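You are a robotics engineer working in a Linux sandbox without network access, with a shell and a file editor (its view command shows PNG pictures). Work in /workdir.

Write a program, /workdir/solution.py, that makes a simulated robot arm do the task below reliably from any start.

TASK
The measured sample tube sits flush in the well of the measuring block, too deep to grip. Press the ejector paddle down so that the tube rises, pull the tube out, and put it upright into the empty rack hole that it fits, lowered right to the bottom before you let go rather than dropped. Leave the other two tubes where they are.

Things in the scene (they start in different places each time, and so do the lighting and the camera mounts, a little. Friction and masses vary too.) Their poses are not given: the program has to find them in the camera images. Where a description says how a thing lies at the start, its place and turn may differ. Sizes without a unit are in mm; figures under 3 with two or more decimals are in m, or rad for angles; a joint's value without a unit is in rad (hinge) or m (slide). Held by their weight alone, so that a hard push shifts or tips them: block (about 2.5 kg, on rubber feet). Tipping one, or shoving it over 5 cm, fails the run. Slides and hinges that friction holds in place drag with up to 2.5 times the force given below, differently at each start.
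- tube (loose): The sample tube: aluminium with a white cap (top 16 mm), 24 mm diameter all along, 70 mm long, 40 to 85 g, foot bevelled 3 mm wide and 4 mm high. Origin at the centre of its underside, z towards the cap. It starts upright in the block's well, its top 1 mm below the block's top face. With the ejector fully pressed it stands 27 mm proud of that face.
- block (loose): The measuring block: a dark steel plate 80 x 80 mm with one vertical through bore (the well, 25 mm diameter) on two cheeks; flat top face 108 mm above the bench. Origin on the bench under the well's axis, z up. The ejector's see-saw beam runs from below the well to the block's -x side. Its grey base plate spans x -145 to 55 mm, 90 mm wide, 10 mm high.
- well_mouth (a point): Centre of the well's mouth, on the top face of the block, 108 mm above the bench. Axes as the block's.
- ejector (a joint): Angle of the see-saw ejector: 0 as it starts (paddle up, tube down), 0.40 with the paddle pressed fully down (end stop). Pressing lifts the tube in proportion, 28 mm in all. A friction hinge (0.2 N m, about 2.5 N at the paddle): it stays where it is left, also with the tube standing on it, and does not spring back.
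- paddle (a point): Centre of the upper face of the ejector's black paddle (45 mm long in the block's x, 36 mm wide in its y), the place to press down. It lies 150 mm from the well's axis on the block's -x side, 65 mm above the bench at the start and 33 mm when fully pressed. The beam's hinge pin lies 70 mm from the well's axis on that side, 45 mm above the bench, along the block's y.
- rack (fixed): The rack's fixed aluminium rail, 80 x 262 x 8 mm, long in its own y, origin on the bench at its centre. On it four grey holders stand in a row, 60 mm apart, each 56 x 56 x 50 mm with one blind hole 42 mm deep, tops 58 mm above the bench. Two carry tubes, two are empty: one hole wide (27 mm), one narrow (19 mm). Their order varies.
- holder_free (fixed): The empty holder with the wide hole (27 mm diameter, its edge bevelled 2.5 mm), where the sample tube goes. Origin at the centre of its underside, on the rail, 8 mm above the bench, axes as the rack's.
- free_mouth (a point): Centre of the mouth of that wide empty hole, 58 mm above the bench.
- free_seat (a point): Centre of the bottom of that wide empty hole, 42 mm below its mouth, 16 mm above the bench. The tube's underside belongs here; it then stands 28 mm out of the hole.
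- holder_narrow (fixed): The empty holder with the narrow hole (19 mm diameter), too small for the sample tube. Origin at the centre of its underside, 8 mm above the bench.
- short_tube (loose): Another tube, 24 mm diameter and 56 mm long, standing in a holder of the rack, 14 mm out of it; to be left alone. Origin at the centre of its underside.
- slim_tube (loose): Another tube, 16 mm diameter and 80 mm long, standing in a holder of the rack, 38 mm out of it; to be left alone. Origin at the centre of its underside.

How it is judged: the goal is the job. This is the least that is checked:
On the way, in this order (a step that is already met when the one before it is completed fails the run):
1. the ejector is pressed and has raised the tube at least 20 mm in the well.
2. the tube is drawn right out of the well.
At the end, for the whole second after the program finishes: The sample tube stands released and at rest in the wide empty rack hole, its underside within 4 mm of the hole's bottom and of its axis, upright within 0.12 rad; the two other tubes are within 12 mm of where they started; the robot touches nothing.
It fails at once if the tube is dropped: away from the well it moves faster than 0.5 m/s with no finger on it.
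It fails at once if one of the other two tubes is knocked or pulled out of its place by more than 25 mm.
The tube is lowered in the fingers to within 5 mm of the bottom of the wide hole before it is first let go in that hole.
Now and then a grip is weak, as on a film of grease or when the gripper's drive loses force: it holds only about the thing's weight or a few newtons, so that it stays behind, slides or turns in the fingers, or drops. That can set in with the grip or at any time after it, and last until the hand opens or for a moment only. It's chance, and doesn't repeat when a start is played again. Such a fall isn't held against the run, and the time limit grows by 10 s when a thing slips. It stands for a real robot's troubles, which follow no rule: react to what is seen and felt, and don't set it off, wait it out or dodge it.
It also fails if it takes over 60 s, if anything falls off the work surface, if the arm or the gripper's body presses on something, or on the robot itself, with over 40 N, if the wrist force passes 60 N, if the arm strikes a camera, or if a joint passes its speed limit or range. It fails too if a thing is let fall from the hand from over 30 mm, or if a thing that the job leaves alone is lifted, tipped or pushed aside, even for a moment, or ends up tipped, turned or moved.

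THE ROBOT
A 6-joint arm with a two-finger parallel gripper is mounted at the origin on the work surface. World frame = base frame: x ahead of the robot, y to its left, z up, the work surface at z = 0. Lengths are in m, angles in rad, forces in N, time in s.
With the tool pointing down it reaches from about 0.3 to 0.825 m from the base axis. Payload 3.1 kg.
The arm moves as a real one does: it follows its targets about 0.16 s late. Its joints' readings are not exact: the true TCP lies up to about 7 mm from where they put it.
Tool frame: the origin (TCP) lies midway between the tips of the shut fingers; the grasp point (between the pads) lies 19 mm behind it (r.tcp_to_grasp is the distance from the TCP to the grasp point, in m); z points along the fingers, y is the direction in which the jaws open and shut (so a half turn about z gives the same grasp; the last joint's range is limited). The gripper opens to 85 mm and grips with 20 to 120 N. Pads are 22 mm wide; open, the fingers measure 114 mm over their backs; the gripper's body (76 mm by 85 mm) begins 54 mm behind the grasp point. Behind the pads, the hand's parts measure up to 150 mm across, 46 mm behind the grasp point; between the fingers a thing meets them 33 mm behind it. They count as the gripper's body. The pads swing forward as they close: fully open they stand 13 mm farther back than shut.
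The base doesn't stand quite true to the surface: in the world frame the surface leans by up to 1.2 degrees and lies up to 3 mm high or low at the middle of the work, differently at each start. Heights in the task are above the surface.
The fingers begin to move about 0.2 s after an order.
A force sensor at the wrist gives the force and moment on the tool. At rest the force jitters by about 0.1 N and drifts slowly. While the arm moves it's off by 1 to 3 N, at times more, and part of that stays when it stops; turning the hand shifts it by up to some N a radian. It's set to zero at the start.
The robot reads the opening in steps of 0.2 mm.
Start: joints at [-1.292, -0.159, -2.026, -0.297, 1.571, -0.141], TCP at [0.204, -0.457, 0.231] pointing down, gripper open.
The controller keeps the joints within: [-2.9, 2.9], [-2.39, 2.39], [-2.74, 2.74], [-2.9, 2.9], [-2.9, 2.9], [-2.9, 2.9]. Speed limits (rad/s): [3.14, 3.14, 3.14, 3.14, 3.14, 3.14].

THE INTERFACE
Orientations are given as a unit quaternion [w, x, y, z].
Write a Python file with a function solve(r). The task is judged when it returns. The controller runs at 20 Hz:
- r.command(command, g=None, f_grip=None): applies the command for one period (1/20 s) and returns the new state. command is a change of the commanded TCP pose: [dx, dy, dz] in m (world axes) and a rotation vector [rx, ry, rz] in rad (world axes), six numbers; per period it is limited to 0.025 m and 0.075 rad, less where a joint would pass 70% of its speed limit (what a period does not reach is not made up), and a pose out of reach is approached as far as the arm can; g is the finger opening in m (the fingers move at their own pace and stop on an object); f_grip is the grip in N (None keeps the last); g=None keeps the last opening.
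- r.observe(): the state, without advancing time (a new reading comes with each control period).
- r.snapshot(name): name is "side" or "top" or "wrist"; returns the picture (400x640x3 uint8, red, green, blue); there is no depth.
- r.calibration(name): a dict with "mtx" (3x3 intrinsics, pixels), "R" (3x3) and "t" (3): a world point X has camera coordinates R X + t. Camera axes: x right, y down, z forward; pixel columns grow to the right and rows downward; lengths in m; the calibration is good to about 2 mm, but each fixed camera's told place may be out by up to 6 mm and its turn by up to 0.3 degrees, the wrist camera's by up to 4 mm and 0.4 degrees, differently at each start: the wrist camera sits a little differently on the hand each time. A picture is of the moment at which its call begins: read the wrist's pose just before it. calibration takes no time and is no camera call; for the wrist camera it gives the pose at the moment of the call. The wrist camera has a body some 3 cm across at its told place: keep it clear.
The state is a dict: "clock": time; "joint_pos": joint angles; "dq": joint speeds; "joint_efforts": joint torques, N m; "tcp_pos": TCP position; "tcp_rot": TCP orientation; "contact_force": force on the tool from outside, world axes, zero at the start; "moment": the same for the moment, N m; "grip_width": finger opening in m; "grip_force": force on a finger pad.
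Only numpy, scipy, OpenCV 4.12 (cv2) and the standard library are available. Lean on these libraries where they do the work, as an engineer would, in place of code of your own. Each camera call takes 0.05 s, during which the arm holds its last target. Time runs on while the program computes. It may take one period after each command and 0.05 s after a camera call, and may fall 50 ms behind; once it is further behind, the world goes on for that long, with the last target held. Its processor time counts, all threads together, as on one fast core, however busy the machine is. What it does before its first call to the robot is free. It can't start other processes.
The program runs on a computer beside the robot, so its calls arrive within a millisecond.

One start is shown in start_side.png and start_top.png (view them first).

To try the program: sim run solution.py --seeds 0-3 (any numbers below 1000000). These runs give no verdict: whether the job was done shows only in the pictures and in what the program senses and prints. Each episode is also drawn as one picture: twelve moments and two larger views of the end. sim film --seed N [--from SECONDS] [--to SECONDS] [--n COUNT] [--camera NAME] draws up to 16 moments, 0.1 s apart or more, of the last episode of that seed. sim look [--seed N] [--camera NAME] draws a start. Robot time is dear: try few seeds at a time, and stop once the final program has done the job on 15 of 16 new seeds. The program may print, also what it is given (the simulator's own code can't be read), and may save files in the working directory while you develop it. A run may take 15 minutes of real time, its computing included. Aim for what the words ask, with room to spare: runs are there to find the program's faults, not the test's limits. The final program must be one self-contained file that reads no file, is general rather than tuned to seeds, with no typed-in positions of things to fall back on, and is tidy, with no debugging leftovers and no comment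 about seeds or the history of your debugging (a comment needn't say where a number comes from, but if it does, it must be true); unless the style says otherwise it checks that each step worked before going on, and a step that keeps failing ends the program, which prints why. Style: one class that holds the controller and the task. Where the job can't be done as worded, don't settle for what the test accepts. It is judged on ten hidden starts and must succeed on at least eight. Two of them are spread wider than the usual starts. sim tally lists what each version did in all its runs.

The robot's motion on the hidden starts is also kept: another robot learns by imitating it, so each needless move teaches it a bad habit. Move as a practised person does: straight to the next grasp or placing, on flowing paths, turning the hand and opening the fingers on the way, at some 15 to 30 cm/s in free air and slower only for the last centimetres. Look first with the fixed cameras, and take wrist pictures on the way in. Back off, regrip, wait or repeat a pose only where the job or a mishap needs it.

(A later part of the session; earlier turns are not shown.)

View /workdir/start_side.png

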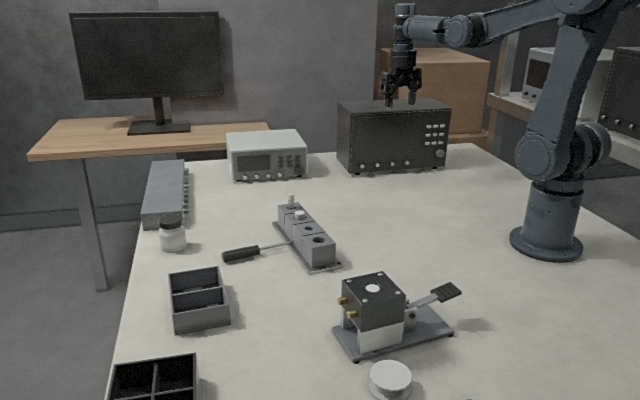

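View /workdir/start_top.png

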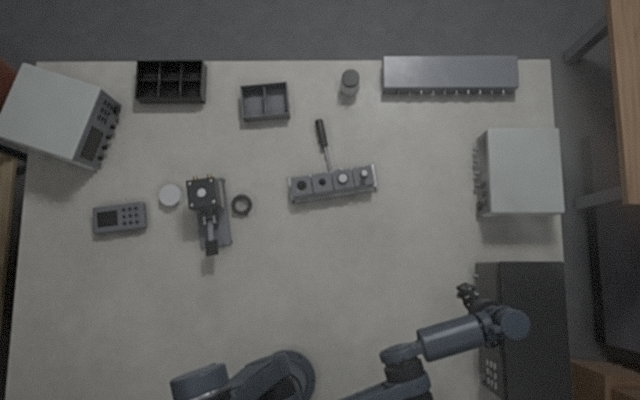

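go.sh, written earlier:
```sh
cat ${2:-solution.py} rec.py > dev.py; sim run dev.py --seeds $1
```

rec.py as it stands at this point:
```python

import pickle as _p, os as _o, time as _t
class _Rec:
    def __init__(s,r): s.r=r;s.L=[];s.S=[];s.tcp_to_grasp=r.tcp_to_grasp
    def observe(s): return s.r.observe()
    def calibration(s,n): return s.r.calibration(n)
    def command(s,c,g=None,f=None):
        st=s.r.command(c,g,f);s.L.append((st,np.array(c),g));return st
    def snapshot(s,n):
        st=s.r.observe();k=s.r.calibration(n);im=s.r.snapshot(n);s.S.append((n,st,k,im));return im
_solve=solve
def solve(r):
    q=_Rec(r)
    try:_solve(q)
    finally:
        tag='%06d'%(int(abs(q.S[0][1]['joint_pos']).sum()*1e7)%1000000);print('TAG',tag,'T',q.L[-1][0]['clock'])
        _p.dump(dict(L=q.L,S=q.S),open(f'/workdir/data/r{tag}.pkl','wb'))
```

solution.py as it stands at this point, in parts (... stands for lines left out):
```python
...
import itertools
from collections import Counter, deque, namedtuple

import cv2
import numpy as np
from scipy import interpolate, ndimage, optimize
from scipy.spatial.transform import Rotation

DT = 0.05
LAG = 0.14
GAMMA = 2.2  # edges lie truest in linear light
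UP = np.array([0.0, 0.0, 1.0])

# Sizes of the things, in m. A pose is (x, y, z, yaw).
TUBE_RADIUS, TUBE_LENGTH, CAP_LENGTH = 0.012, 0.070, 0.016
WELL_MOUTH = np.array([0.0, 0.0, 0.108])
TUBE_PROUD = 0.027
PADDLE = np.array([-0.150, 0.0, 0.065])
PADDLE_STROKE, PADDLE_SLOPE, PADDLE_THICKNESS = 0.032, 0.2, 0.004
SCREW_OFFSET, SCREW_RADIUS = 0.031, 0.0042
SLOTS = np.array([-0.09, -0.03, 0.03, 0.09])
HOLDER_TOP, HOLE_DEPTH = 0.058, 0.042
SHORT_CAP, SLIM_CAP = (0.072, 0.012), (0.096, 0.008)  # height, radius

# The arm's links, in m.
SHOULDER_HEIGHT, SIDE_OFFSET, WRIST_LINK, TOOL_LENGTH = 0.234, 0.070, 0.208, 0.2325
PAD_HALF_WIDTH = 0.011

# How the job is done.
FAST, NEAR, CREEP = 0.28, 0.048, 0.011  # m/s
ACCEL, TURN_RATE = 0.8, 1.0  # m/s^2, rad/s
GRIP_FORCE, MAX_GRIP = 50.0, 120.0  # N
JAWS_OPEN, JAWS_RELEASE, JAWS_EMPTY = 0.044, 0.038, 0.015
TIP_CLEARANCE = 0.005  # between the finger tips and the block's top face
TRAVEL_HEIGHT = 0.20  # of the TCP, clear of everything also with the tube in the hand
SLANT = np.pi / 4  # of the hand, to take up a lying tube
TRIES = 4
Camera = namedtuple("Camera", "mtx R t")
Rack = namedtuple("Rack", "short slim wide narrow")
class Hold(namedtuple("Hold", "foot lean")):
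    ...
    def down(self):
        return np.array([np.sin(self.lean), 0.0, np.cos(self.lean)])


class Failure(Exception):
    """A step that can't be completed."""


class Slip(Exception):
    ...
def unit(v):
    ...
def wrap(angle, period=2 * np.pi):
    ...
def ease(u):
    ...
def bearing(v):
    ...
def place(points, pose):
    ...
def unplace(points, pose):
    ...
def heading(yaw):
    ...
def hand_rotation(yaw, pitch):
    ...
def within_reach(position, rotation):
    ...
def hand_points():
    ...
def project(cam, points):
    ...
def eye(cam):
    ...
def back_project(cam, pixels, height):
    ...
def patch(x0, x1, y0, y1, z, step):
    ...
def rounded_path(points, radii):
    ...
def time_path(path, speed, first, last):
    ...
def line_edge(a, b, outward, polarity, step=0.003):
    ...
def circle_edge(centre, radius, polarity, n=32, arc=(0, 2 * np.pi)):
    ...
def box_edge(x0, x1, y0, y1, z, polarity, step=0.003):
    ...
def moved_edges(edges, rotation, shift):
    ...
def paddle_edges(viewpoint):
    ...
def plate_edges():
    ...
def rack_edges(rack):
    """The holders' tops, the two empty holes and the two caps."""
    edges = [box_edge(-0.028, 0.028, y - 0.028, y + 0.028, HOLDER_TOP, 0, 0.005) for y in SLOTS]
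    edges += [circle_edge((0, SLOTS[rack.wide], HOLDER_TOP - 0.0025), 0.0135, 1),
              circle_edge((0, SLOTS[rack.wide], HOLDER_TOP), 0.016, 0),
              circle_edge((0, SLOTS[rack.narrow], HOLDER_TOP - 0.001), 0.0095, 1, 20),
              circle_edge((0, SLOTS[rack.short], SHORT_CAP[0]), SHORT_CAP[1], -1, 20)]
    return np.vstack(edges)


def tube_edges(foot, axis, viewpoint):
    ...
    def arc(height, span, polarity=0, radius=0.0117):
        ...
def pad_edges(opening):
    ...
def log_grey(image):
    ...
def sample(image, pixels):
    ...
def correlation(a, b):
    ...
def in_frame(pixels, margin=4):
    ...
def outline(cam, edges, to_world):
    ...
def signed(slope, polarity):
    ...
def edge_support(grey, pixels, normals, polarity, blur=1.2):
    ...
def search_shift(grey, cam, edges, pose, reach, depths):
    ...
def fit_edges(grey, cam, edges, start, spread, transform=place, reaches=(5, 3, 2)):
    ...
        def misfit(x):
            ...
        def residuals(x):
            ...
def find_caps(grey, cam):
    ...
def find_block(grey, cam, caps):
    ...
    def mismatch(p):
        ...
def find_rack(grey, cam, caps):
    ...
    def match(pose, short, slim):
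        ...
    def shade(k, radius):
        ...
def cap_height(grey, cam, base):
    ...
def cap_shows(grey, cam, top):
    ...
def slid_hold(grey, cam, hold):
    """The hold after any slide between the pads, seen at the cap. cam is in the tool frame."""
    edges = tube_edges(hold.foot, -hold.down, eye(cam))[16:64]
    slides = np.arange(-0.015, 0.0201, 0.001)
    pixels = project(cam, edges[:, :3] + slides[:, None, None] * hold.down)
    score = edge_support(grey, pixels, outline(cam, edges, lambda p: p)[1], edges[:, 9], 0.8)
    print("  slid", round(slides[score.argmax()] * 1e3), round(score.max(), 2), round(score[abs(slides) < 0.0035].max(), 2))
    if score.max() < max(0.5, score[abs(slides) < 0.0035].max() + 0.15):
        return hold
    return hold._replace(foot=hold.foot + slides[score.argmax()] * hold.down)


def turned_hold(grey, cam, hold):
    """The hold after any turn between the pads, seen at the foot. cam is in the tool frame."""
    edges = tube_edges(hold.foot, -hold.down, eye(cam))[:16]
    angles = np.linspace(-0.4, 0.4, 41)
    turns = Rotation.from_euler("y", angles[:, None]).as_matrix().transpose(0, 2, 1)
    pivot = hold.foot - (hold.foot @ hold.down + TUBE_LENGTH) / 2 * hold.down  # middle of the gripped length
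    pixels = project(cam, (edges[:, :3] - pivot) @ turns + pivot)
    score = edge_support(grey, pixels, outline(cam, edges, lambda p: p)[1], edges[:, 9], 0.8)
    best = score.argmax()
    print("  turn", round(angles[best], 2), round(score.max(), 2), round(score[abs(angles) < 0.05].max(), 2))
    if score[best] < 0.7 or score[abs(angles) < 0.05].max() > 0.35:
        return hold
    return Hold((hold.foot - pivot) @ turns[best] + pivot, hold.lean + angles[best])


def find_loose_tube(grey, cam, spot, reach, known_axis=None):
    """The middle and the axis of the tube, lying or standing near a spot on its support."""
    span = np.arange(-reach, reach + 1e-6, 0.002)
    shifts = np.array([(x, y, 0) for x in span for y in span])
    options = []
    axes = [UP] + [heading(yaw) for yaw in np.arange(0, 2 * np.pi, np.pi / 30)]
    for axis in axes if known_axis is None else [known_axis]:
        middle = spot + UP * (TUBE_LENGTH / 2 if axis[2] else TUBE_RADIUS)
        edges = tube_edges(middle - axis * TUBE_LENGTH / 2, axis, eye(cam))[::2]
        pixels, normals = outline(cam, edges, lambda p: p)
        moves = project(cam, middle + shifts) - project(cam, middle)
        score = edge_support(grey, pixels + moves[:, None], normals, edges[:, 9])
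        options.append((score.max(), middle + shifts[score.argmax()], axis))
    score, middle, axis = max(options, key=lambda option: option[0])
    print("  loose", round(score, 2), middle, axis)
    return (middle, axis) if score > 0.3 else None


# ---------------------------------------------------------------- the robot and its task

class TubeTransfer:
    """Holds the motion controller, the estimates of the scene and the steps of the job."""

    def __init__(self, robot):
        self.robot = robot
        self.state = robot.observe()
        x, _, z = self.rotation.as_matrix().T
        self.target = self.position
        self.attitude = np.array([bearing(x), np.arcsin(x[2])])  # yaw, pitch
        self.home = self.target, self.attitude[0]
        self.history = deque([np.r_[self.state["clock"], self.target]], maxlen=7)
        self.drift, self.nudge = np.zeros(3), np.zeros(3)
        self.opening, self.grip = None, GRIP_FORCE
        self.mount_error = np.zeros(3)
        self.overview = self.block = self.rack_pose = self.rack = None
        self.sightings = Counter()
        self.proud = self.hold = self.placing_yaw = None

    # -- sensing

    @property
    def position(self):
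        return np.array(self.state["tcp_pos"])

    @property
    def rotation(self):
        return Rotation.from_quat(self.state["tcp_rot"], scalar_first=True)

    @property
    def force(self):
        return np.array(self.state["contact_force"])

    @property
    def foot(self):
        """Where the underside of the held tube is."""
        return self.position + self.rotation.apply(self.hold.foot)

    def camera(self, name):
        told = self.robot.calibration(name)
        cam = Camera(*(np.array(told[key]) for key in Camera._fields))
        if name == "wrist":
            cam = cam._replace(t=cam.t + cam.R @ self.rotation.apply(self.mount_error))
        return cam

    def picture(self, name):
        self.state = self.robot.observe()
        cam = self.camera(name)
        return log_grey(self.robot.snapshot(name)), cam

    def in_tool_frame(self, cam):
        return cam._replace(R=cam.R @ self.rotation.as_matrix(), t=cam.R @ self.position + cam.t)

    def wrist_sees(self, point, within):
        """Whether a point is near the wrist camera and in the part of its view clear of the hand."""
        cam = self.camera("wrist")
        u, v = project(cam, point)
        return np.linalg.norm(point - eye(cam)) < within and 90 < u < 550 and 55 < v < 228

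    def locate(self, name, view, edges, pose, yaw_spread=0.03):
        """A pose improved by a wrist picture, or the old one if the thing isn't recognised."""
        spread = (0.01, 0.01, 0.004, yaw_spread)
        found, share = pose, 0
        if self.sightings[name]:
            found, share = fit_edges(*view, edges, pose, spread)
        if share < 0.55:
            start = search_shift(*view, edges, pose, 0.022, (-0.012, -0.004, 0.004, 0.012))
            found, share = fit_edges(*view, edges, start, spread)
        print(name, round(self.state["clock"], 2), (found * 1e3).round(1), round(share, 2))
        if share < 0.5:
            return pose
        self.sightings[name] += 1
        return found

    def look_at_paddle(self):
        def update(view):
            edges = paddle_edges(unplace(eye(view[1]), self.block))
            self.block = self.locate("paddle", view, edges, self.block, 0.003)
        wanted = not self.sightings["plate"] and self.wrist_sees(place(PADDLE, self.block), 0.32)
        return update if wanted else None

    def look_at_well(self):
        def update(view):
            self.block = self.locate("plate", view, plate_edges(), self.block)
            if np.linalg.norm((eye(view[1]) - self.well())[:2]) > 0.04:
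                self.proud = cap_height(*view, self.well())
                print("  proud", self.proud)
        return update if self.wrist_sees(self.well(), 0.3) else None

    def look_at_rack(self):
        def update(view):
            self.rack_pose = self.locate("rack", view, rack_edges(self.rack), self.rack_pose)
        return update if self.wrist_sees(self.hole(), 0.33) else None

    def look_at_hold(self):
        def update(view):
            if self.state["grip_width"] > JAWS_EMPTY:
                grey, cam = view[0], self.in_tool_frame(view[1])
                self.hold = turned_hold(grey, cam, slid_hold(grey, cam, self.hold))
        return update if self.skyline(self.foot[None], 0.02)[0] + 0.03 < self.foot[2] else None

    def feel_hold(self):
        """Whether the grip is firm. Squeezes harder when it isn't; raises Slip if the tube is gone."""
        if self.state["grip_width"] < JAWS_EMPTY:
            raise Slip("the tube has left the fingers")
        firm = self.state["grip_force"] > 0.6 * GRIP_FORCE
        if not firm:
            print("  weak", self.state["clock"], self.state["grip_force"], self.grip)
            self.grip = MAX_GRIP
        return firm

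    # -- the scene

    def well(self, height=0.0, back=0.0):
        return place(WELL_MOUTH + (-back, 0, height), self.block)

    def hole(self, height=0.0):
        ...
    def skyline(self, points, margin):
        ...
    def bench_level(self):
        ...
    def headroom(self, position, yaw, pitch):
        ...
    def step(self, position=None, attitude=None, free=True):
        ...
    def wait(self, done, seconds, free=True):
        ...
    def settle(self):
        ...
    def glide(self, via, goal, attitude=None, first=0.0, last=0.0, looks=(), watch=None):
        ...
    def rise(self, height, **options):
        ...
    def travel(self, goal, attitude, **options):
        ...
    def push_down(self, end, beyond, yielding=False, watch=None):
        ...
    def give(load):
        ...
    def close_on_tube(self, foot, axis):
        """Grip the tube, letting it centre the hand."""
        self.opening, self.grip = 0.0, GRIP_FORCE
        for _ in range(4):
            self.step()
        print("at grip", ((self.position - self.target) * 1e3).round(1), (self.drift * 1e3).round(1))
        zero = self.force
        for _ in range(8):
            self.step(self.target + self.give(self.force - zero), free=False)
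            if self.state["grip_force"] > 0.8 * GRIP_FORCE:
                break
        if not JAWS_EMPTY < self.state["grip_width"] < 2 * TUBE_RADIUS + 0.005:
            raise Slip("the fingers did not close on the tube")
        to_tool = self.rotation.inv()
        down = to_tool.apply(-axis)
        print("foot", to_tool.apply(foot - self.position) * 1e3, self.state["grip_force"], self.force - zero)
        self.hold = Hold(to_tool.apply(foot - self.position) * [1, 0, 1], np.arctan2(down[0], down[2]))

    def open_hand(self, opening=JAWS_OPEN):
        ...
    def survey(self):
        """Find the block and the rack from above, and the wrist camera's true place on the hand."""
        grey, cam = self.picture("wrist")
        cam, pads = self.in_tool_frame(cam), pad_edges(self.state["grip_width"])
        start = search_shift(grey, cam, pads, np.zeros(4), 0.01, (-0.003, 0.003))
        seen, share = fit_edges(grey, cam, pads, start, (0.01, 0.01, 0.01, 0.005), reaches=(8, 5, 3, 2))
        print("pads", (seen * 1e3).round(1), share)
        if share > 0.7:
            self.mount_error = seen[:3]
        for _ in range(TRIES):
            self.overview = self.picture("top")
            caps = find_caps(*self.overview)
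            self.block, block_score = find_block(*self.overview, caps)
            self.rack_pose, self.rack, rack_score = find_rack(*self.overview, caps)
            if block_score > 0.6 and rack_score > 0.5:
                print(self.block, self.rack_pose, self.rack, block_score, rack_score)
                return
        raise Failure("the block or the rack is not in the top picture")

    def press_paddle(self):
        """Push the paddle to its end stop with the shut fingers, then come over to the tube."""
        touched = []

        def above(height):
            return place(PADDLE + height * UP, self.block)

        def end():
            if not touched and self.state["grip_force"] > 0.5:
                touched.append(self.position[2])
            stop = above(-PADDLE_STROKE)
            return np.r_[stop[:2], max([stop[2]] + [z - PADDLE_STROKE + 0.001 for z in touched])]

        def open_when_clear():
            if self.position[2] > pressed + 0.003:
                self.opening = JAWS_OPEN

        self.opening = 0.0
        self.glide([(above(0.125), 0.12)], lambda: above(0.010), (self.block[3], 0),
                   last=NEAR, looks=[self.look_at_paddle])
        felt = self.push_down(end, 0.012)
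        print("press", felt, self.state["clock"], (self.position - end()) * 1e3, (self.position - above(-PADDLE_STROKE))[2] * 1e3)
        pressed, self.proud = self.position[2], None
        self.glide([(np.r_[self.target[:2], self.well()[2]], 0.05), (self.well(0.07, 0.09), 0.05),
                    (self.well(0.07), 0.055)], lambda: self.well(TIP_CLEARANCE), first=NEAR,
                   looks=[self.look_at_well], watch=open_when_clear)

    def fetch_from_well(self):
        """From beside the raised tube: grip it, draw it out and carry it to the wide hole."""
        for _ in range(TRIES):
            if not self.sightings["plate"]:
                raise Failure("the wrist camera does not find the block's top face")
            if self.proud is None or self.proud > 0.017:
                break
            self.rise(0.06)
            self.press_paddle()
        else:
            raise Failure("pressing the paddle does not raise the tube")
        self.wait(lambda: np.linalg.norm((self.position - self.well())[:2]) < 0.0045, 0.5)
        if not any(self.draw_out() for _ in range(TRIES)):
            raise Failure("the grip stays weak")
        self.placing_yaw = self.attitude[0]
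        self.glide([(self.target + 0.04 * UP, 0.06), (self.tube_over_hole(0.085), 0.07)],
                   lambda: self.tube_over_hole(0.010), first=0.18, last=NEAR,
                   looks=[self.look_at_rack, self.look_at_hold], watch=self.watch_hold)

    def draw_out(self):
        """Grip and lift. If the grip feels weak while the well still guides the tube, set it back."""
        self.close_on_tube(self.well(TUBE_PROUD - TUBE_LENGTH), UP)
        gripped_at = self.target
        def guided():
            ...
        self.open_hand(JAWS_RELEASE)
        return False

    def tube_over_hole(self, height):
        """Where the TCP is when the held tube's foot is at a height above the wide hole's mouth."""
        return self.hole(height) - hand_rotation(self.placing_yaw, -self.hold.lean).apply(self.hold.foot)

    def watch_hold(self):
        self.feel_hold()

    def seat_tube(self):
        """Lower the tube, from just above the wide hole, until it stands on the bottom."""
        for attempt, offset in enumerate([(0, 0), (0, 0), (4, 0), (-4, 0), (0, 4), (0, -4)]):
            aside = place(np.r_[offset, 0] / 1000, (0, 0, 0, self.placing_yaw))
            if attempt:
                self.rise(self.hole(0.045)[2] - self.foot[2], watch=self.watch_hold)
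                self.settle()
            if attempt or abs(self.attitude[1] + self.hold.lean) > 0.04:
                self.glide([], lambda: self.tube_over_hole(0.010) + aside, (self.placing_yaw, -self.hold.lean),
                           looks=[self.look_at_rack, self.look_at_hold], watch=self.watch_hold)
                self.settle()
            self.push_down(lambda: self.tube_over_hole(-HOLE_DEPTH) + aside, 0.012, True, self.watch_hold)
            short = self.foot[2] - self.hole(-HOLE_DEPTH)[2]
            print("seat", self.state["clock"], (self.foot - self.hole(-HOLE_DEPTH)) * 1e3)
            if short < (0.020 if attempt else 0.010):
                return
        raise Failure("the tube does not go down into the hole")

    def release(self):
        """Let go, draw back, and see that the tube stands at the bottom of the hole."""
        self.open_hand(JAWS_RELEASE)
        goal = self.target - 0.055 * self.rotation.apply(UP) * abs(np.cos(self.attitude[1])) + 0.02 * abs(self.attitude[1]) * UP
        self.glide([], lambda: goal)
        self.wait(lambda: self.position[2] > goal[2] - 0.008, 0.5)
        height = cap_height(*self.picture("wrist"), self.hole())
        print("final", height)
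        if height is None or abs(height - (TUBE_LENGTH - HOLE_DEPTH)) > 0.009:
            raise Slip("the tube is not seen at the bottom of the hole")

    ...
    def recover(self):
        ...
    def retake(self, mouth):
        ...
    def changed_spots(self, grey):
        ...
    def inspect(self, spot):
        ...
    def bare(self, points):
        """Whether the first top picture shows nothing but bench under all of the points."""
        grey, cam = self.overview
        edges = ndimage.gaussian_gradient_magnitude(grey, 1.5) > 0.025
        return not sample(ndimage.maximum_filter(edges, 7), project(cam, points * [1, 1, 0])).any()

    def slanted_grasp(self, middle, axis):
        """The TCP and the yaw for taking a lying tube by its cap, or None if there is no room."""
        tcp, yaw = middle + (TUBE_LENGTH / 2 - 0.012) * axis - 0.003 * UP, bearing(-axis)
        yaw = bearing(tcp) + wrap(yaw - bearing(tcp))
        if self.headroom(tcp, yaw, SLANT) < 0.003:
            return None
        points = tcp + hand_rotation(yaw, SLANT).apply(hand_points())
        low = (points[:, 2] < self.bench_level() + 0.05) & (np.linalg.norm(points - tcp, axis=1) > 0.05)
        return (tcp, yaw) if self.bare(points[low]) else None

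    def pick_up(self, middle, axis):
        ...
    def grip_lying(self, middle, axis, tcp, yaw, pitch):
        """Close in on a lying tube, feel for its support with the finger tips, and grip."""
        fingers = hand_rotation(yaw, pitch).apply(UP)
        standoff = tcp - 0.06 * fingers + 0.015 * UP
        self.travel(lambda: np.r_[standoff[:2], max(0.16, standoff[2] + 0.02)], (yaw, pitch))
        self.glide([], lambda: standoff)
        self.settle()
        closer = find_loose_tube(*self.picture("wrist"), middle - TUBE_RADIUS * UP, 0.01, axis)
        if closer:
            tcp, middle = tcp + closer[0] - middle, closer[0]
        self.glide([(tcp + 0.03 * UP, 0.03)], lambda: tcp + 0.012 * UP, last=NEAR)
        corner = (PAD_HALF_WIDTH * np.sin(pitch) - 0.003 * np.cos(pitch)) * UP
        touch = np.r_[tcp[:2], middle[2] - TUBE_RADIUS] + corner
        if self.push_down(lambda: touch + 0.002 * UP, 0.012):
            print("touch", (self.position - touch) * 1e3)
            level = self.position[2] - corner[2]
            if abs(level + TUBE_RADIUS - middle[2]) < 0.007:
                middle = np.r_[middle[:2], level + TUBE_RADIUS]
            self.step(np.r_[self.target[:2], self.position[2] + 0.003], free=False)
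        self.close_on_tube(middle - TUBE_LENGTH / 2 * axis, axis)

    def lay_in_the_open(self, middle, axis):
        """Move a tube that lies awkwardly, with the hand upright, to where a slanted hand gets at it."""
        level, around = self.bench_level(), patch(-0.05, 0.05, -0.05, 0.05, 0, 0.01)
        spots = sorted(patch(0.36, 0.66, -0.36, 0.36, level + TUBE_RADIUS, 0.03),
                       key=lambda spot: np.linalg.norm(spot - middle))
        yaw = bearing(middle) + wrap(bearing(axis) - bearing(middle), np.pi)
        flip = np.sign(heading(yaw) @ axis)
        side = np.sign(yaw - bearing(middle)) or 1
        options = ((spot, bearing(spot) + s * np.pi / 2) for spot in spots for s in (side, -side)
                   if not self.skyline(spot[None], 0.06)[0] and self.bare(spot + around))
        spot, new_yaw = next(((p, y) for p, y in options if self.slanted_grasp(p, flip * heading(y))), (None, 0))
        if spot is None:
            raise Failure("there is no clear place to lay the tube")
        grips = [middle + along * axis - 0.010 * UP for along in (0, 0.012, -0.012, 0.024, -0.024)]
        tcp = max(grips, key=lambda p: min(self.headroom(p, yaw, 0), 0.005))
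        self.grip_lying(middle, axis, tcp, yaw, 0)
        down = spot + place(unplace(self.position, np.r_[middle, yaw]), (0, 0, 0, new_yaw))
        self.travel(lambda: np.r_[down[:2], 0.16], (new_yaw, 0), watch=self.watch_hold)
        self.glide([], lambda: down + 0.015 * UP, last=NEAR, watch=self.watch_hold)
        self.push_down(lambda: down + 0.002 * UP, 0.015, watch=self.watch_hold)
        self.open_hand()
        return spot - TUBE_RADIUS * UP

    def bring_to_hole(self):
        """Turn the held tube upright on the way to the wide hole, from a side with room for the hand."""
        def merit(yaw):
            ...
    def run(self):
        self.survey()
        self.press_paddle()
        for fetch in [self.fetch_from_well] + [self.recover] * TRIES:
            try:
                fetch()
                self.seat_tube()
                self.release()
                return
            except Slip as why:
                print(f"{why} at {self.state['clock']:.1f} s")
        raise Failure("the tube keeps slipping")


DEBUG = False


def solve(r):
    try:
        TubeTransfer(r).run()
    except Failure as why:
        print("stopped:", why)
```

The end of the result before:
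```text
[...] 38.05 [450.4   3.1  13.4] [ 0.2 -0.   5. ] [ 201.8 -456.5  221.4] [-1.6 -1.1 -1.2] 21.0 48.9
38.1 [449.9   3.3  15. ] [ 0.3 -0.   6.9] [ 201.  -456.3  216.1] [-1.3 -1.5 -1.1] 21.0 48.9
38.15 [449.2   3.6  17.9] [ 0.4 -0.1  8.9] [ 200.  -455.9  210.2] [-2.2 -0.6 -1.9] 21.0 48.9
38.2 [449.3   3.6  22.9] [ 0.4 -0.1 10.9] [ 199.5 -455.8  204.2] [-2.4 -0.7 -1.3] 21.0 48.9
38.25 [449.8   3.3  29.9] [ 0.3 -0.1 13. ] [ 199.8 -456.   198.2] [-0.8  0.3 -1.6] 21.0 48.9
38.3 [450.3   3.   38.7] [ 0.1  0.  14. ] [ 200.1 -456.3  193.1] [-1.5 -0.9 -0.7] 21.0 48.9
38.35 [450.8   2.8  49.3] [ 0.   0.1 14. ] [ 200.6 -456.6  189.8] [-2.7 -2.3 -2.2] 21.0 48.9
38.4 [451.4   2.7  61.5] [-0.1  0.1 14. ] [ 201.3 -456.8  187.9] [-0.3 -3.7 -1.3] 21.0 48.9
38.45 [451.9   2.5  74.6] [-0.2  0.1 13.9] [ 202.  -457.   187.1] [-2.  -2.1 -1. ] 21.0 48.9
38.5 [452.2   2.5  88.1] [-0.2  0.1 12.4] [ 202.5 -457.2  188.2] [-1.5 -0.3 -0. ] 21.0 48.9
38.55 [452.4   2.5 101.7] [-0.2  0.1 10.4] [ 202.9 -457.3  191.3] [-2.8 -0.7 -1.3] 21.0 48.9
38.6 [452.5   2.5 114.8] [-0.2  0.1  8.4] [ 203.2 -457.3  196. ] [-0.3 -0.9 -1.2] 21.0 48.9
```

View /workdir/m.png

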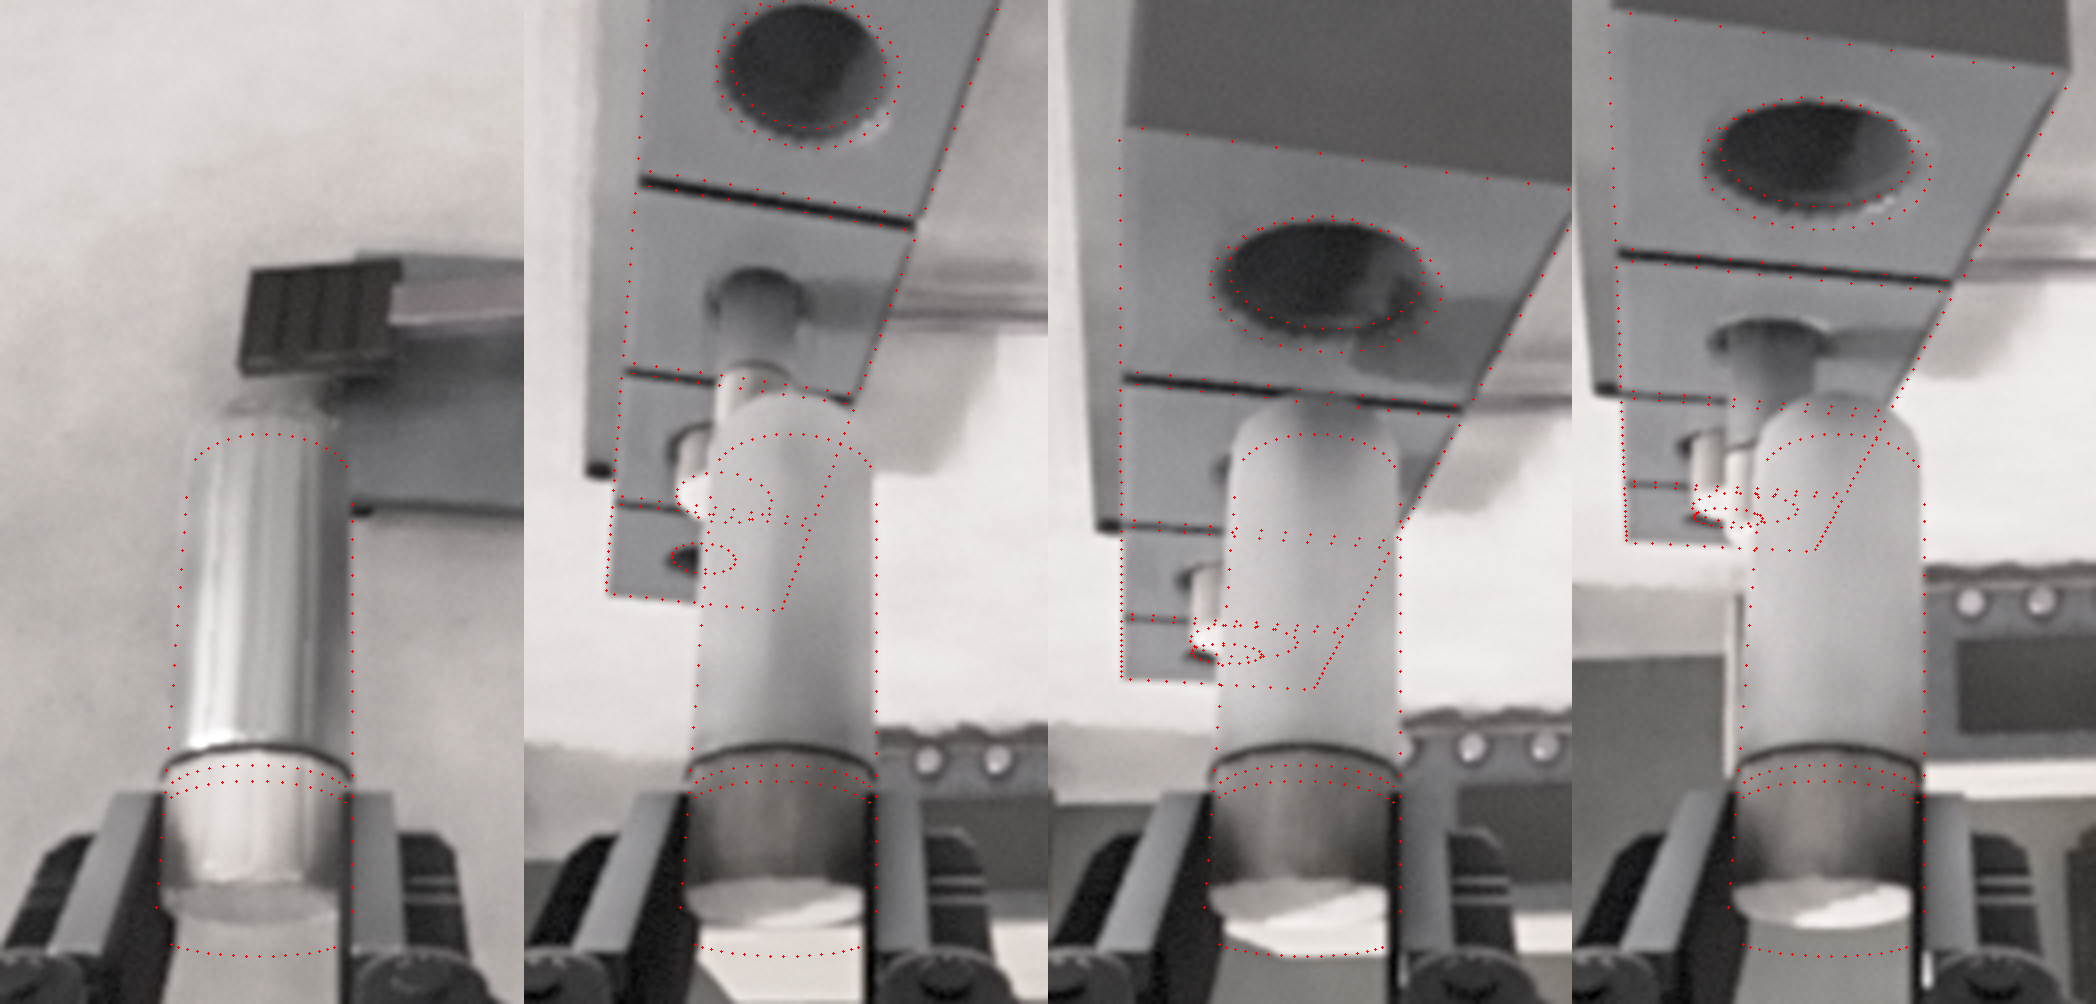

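```bash
cd /workdir; python - <<'E'
import re
s=open('solution.py').read()
def rep(a,b):
    global s
    assert s.count(a)>=1,a
    s=s.replace(a,b)
def between(a,b,new):
    global s
    i=s.index(a);j=s.index(b,i);s=s[:i]+new+s[j:]
s=''.join(l for l in s.splitlines(True) if not(l.strip().startswith('print(') and 'why' not in l))
rep("DEBUG = False\n\n\n","")
rep("        felt = self.push_down(end, 0.012)\n","        self.push_down(end, 0.012)\n")
rep("              circle_edge((0, SLOTS[rack.wide], HOLDER_TOP), 0.016, 0),\n","")
rep("HOLDER_TOP - 0.0025), 0.0135, 1)","HOLDER_TOP - 0.0015), 0.014, 1, 40)")
rep("the two empty holes and the two caps","the two empty holes and the short tube's cap")
rep("        if share < 0.5:\n            return pose","        if share < 0.45:\n            return pose")
rep("ACCEL, TURN_RATE = 0.8, 1.0","ACCEL, TURN_RATE = 0.8, 1.25")
rep("LAG = 0.14","LAG = 0.14  # s by which the arm trails a slow target")
rep('''    if score.max() < max(0.5, score[abs(slides) < 0.0035].max() + 0.15):''','''    unchanged = abs(slides) < (0.0035 if hold.end_on else 0.0015)
    if score.max() < max(0.5, score[unchanged].max() + 0.15):''')
rep('''        return np.array([np.sin(self.lean), 0.0, np.cos(self.lean)])
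''','''        return np.array([np.sin(self.lean), 0.0, np.cos(self.lean)])

    @property
    def end_on(self):
        """Whether the tube is about in line with the fingers."""
        return abs(self.lean) < 0.4
''')
rep("np.linspace(-0.4, 0.4, 41)","np.linspace(-0.3, 0.3, 31)")
rep("    pivot = hold.foot - (hold.foot @ hold.down + TUBE_LENGTH) / 2 * hold.down  # middle of the gripped length\n","    # It turns about the middle of the gripped length.\n    pivot = hold.foot - (hold.foot @ hold.down + TUBE_LENGTH) / 2 * hold.down\n")
between("    def look_at_hold","    def feel_hold",'''    def look_at_hold(self):
        def update(view):
            if self.state["grip_width"] < JAWS_EMPTY:
                return
            grey, cam = view[0], self.in_tool_frame(view[1])
            before, self.hold = self.hold, slid_hold(grey, cam, self.hold)
            self.disturbed |= self.hold is not before
            if self.disturbed and self.hold.end_on:
                self.hold = turned_hold(grey, cam, self.hold)
        clear = self.foot[2] > self.bench_level() + self.skyline(self.foot[None], 0.02)[0] + 0.02
        return update if clear and (self.disturbed or self.wrist_sees(self.hole(), 0.36)) else None

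''')
rep("            self.grip = MAX_GRIP\n","            self.grip, self.disturbed = MAX_GRIP, True\n")
rep("        self.proud = self.hold = self.placing_yaw = None\n","""        self.rack_score = 0.0
        self.proud = None  # how far the tube was last seen to stand out of the well or the hole
        self.hold = self.placing_yaw = None
        self.disturbed = False  # whether the tube may have moved between the pads
""")
rep("        self.opening, self.grip = 0.0, GRIP_FORCE\n","        self.opening, self.grip, self.disturbed = 0.0, GRIP_FORCE, False\n")
between("        for _ in range(TRIES):\n            self.overview","    def press_paddle",'''        for _ in range(TRIES):
            self.overview = self.picture("top")
            caps = find_caps(*self.overview)
            self.block, score = find_block(*self.overview, caps)
            if score > 0.6:
                return self.spot_rack(self.overview, caps)
        raise Failure("the block is not in the top picture")

    def spot_rack(self, view, caps):
        pose, rack, score = find_rack(*view, caps)
        if score > self.rack_score:
            self.rack_pose, self.rack, self.rack_score = pose, rack, score

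    def confirm_rack(self):
        """Look for the rack again if the arm, at its start, left it in doubt."""
        if self.rack_score < 0.6:
            view = self.picture("top")
            self.spot_rack(view, find_caps(*view))
        if self.rack_score < 0.5:
            raise Failure("the rack is not in the top picture")

''')
rep("        self.press_paddle()\n        for fetch","        self.press_paddle()\n        self.confirm_rack()\n        for fetch")
rep('''            if attempt:
                self.rise(self.hole(0.045)[2] - self.foot[2], watch=self.watch_hold)
                self.settle()
            if attempt or abs(''','''            doubt = attempt > 0 or not self.sightings["rack"]
            if doubt:
                self.disturbed = True
                self.rise(self.hole(0.05)[2] - self.foot[2], watch=self.watch_hold)
                self.settle()
            if doubt or abs(''')
rep("goal = self.target - 0.055 * self.rotation.apply(UP) * abs(np.cos(self.attitude[1])) + 0.02 * abs(self.attitude[1]) * UP","goal = self.target + 0.055 * unit(UP - self.rotation.apply(UP))")
rep('''        edges = ndimage.gaussian_gradient_magnitude(grey, 1.5) > 0.025
        return not sample(ndimage.maximum_filter(edges, 7), project(cam, points * [1, 1, 0])).any()''','''        return sample(self.clutter, project(cam, points * [1, 1, 0])) < 0.025''')
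rep('''Whether the first top picture shows nothing but bench under all of the points."""
        grey, cam = self.overview
''','''Under which of the points the first top picture shows nothing but bench."""
        grey, cam = self.overview
        if self.clutter is None:
            self.clutter = ndimage.maximum_filter(ndimage.gaussian_gradient_magnitude(grey, 1.5), 3)
''')
rep("self.overview = self.block =","self.overview = self.clutter = self.block =")
rep("self.bare(points[low]) else","self.bare(points[low]).all() else")
rep("(TUBE_LENGTH / 2 - 0.012) * axis","(TUBE_LENGTH / 2 - 0.013) * axis")
rep('''            tcp, middle = tcp + closer[0] - middle, closer[0]
''','''            across = np.cross(UP, axis)
            shift = (closer[0] - middle) @ across * across
            tcp, middle = tcp + shift, middle + shift
''')
between("    def lay_in_the_open","        self.grip_lying(middle, axis, tcp, yaw, 0)",'''    def lay_in_the_open(self, middle, axis):
        """Move a tube that lies awkwardly to where a slanted hand gets at it. Returns that spot."""
        yaw = bearing(middle) + wrap(bearing(axis) - bearing(middle), np.pi)
        flip, around = np.sign(heading(yaw) @ axis), patch(-0.05, 0.05, -0.05, 0.05, 0, 0.01)
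        options = [(spot, bearing(spot) + side * np.pi / 2) for side in (-1, 1)
                   for spot in patch(0.36, 0.66, -0.36, 0.36, self.bench_level() + TUBE_RADIUS, 0.03)]
        options.sort(key=lambda option: np.linalg.norm(option[0] - middle) + 0.1 * abs(option[1] - yaw))
        for spot, new_yaw in options:
            if (not self.skyline(spot[None], 0.06)[0] and self.bare(spot + around).all()
                    and self.slanted_grasp(spot, flip * heading(new_yaw))):
                break
        else:
            raise Failure("there is no clear place to lay the tube")

        def room(tcp):
            fingers = place(patch(-0.011, 0.011, -0.033, 0.033, 0, 0.011), np.r_[tcp, yaw])
            return min(self.headroom(tcp, yaw, 0), 0.005) + 0.003 * self.bare(fingers).mean()

        tcp = max((middle + along * axis - 0.010 * UP for along in (0, 0.012, -0.012, 0.024, -0.024)), key=room)
''')
rep('''    def watch_hold(self):
        self.feel_hold()

''','')
rep('''    # -- the scene''','''    def watch_hold(self):
        """feel_hold for moves that go on even if the grip is weak."""
        self.feel_hold()

    # -- the scene''')
open('solution.py','w').write(s)
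r=open('rec.py').read()
r=r.replace("_solve=solve","""def _w(name,fmt):
    f=getattr(TubeTransfer,name)
    def g(self,*a,**k):
        o=f(self,*a,**k)
        m=fmt(self,a,o)
        if m is not None:print('%.2f'%self.state['clock'],name,m)
        return o
    setattr(TubeTransfer,name,g)
_m=lambda v:(np.array(v)*1e3).round(1).tolist()
_w('survey',lambda s,a,o:(_m(s.mount_error),s.block.round(2).tolist(),s.rack_pose.round(2).tolist(),round(float(s.rack_score),2)))
_w('push_down',lambda s,a,o:(o,_m(s.position-a[0]())))
_w('close_on_tube',lambda s,a,o:(_m(s.rotation.inv().apply(a[0]-s.position)),s.proud,dict(s.sightings)))
_w('feel_hold',lambda s,a,o:None if o and s.grip<100 else (round(s.state['grip_force']),_m([s.state['grip_width']])))
_w('seat_tube',lambda s,a,o:(_m(s.foot-s.hole(-HOLE_DEPTH)),_m(s.hold.foot),round(float(s.hold.lean),2),dict(s.sightings)))
_w('release',lambda s,a,o:'OK')
_w('retake',lambda s,a,o:(o,s.proud))
_w('inspect',lambda s,a,o:(_m(a[0]),o and (_m(o[0]),_m(o[1]))))
_w('lay_in_the_open',lambda s,a,o:_m(o))
_w('bring_to_hole',lambda s,a,o:s.attitude)
_solve=solve""").replace("*1e7)%1000000)","*1e7+q.L[-1][0]['clock']*100)%1000000)")
open('rec.py','w').write(r)
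E
cat solution.py drop.py > d1.py; sh go.sh 6-9 d1.py
```

```text
seed 6: ran (56.18 s, 0.33 s of it while the program computed)
  peaks (forces smoothed over 0.04 s; joint_speed as a share of its limit): {'wrist_N': 41.38, 'joint_speed': 0.56}
  printed:
    0.05 survey ([-2.2, 0.7, -1.8], [0.6, 0.17, 0.0, -0.07], [0.54, -0.18, 0.0, -0.25], 0.84)
    4.40 push_down (True, [2.6, -2.5, 0.4])
    6.30 close_on_tube ([-1.6, 0.3, 48.4], np.float64(0.025500000000000002), {'paddle': 3, 'plate': 3})
    forced at 7.5 s
    12.90 inspect ([586.3, 1.0, 10.0], ([588.3, 15.0, 22.0], [0.0, 1000.0, 0.0]))
    18.17 push_down (True, [0.1, -0.2, -4.8])
    18.62 close_on_tube ([-33.9, -0.0, -12.6], np.float64(0.025500000000000002), {'paddle': 3, 'plate': 3})
    21.92 push_down (True, [0.2, -0.1, -0.8])
    22.22 lay_in_the_open [450.0, 0.0, 10.0]
    25.47 inspect ([450.0, 0.0, 10.0], ([458.0, 0.0, 22.0], [104.5, 994.5, 0.0]))
    31.78 push_down (True, [-0.3, 0.2, -6.3])
    32.23 close_on_tube ([44.3, 0.0, 37.8], np.float64(0.025500000000000002), {'paddle': 3, 'plate': 3})
    36.23 bring_to_hole [-0.86305495 -0.78285973]
    36.78 push_down (True, [2.7, -0.1, 38.9])
    38.88 push_down (True, [1.8, -1.9, 38.6])
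    40.93 push_down (True, [1.0, -1.2, 39.1])
    42.93 push_down (True, [2.0, -0.8, 39.0])
    44.93 push_down (True, [1.2, -1.5, 39.3])
    48.13 push_down (True, [-0.3, -0.1, -1.8])
    48.13 seat_tube ([-3.4, -2.8, -1.8], [44.3, 0.0, 37.8], 0.78, {'paddle': 3, 'plate': 3, 'rack': 3})
    the tube is not seen at the bottom of the hole at 49.0 s
    53.68 close_on_tube ([-0.2, -0.9, 49.0], np.float64(0.026500000000000003), {'paddle': 3, 'plate': 3, 'rack': 4})
    53.68 retake (True, np.float64(0.026500000000000003))
    53.93 push_down (True, [0.1, -1.1, -1.7])
    53.93 seat_tube ([0.2, -1.1, -1.7], [-0.2, -0.0, 49.0], -0.0, {'paddle': 3, 'plate': 3, 'rack': 4})
    54.83 release OK
    TAG 893340 T 54.8333
seed 7: ran (30.03 s, 0.13 s of it while the program computed)
  peaks (forces smoothed over 0.04 s; joint_speed as a share of its limit): {'wrist_N': 22.95, 'joint_speed': 0.4}
  printed:
    0.05 survey ([-2.2, -1.6, 0.1], [0.62, 0.33, 0.0, 0.1], [0.39, -0.38, 0.0, -0.19], 0.76)
    4.90 push_down (True, [1.1, -0.7, -0.0])
    6.80 close_on_tube ([-1.1, 0.1, 49.1], np.float64(0.0265), {'paddle': 3, 'plate': 3})
    forced at 8.0 s
    14.00 inspect ([540.3, 142.4, 17.1], ([554.3, 142.4, 29.1], [-309.0, -951.1, 0.0]))
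    20.33 push_down (True, [0.2, 0.7, -11.0])
    20.78 close_on_tube ([49.3, -1.1, 31.4], np.float64(0.0265), {'paddle': 3, 'plate': 3})
    24.63 bring_to_hole [ 1.17644549 -0.78607584]
    25.13 push_down (True, [-0.8, -3.0, 44.4])
    27.83 push_down (True, [1.6, 3.3, 2.3])
    27.83 seat_tube ([1.0, 3.6, 2.3], [45.8, -0.0, 27.8], 0.79, {'paddle': 3, 'plate': 3, 'rack': 6})
    28.68 release OK
    TAG 836939 T 28.6833
seed 8: ran (37.68 s, 0.33 s of it while the program computed)
  peaks (forces smoothed over 0.04 s; joint_speed as a share of its limit): {'wrist_N': 29.44, 'joint_speed': 0.42}
  printed:
    0.05 survey ([-3.1, -1.8, 0.3], [0.65, 0.09, 0.0, 0.31], [0.5, -0.26, 0.0, 3.07], 0.76)
    4.20 push_down (True, [1.7, -2.1, -1.1])
    6.10 close_on_tube ([-1.7, 0.6, 49.1], np.float64(0.0265), {'paddle': 4, 'plate': 3})
    forced at 7.3 s
    12.45 inspect ([621.4, -46.8, 5.6], ([619.4, -52.8, 17.6], [951.1, -309.0, 0.0]))
    15.61 push_down (True, [0.0, -0.3, -3.1])
    16.06 close_on_tube ([-12.2, 0.1, -12.8], np.float64(0.0265), {'paddle': 4, 'plate': 3})
    20.26 push_down (True, [0.1, -0.3, -1.8])
    20.56 lay_in_the_open [420.0, 0.0, 5.6]
    23.81 inspect ([420.0, 0.0, 5.6], ([420.0, -2.0, 17.6], [-0.0, -1000.0, 0.0]))
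    29.98 push_down (True, [-0.1, -0.2, -5.8])
    30.43 close_on_tube ([43.4, 0.5, 37.3], np.float64(0.0265), {'paddle': 4, 'plate': 3})
    34.18 bring_to_hole [ 1.56702419 -0.7836858 ]
    35.48 push_down (True, [1.9, -1.7, 1.2])
    35.48 seat_tube ([1.5, -2.4, 1.2], [43.4, 0.0, 37.3], 0.78, {'paddle': 4, 'plate': 3, 'rack': 6})
    36.33 release OK
    TAG 891400 T 36.3333
seed 9: stopped at 17.56 s: the force at the wrist passed 60 N (17.56 s, 0.21 s of it while the program computed)
  peaks (forces smoothed over 0.04 s; joint_speed as a share of its limit): {'wrist_N': 62.28, 'joint_speed': 0.41}
  printed:
    0.05 survey ([-2.1, 1.1, 0.1], [0.68, 0.18, 0.0, 0.18], [0.54, -0.23, 0.0, -0.01], 0.74)
    4.62 push_down (True, [2.6, -1.5, -1.3])
    6.67 close_on_tube ([-1.3, 0.4, 48.3], np.float64(0.0275), {'paddle': 4, 'plate': 3})
    forced at 7.9 s
    13.62 inspect ([558.5, 113.0, 1.8], ([570.5, 139.0, 13.8], [-406.7, 913.5, 0.0]))
    TAG 866411 T 17.5083
seed 6 drawn, picture: /workdir/pics/film_17_6.png
seed 7 drawn, picture: /workdir/pics/film_17_7.png
seed 8 drawn, picture: /workdir/pics/film_17_8.png
seed 9 drawn, picture: /workdir/pics/film_17_9.png
4 run
```

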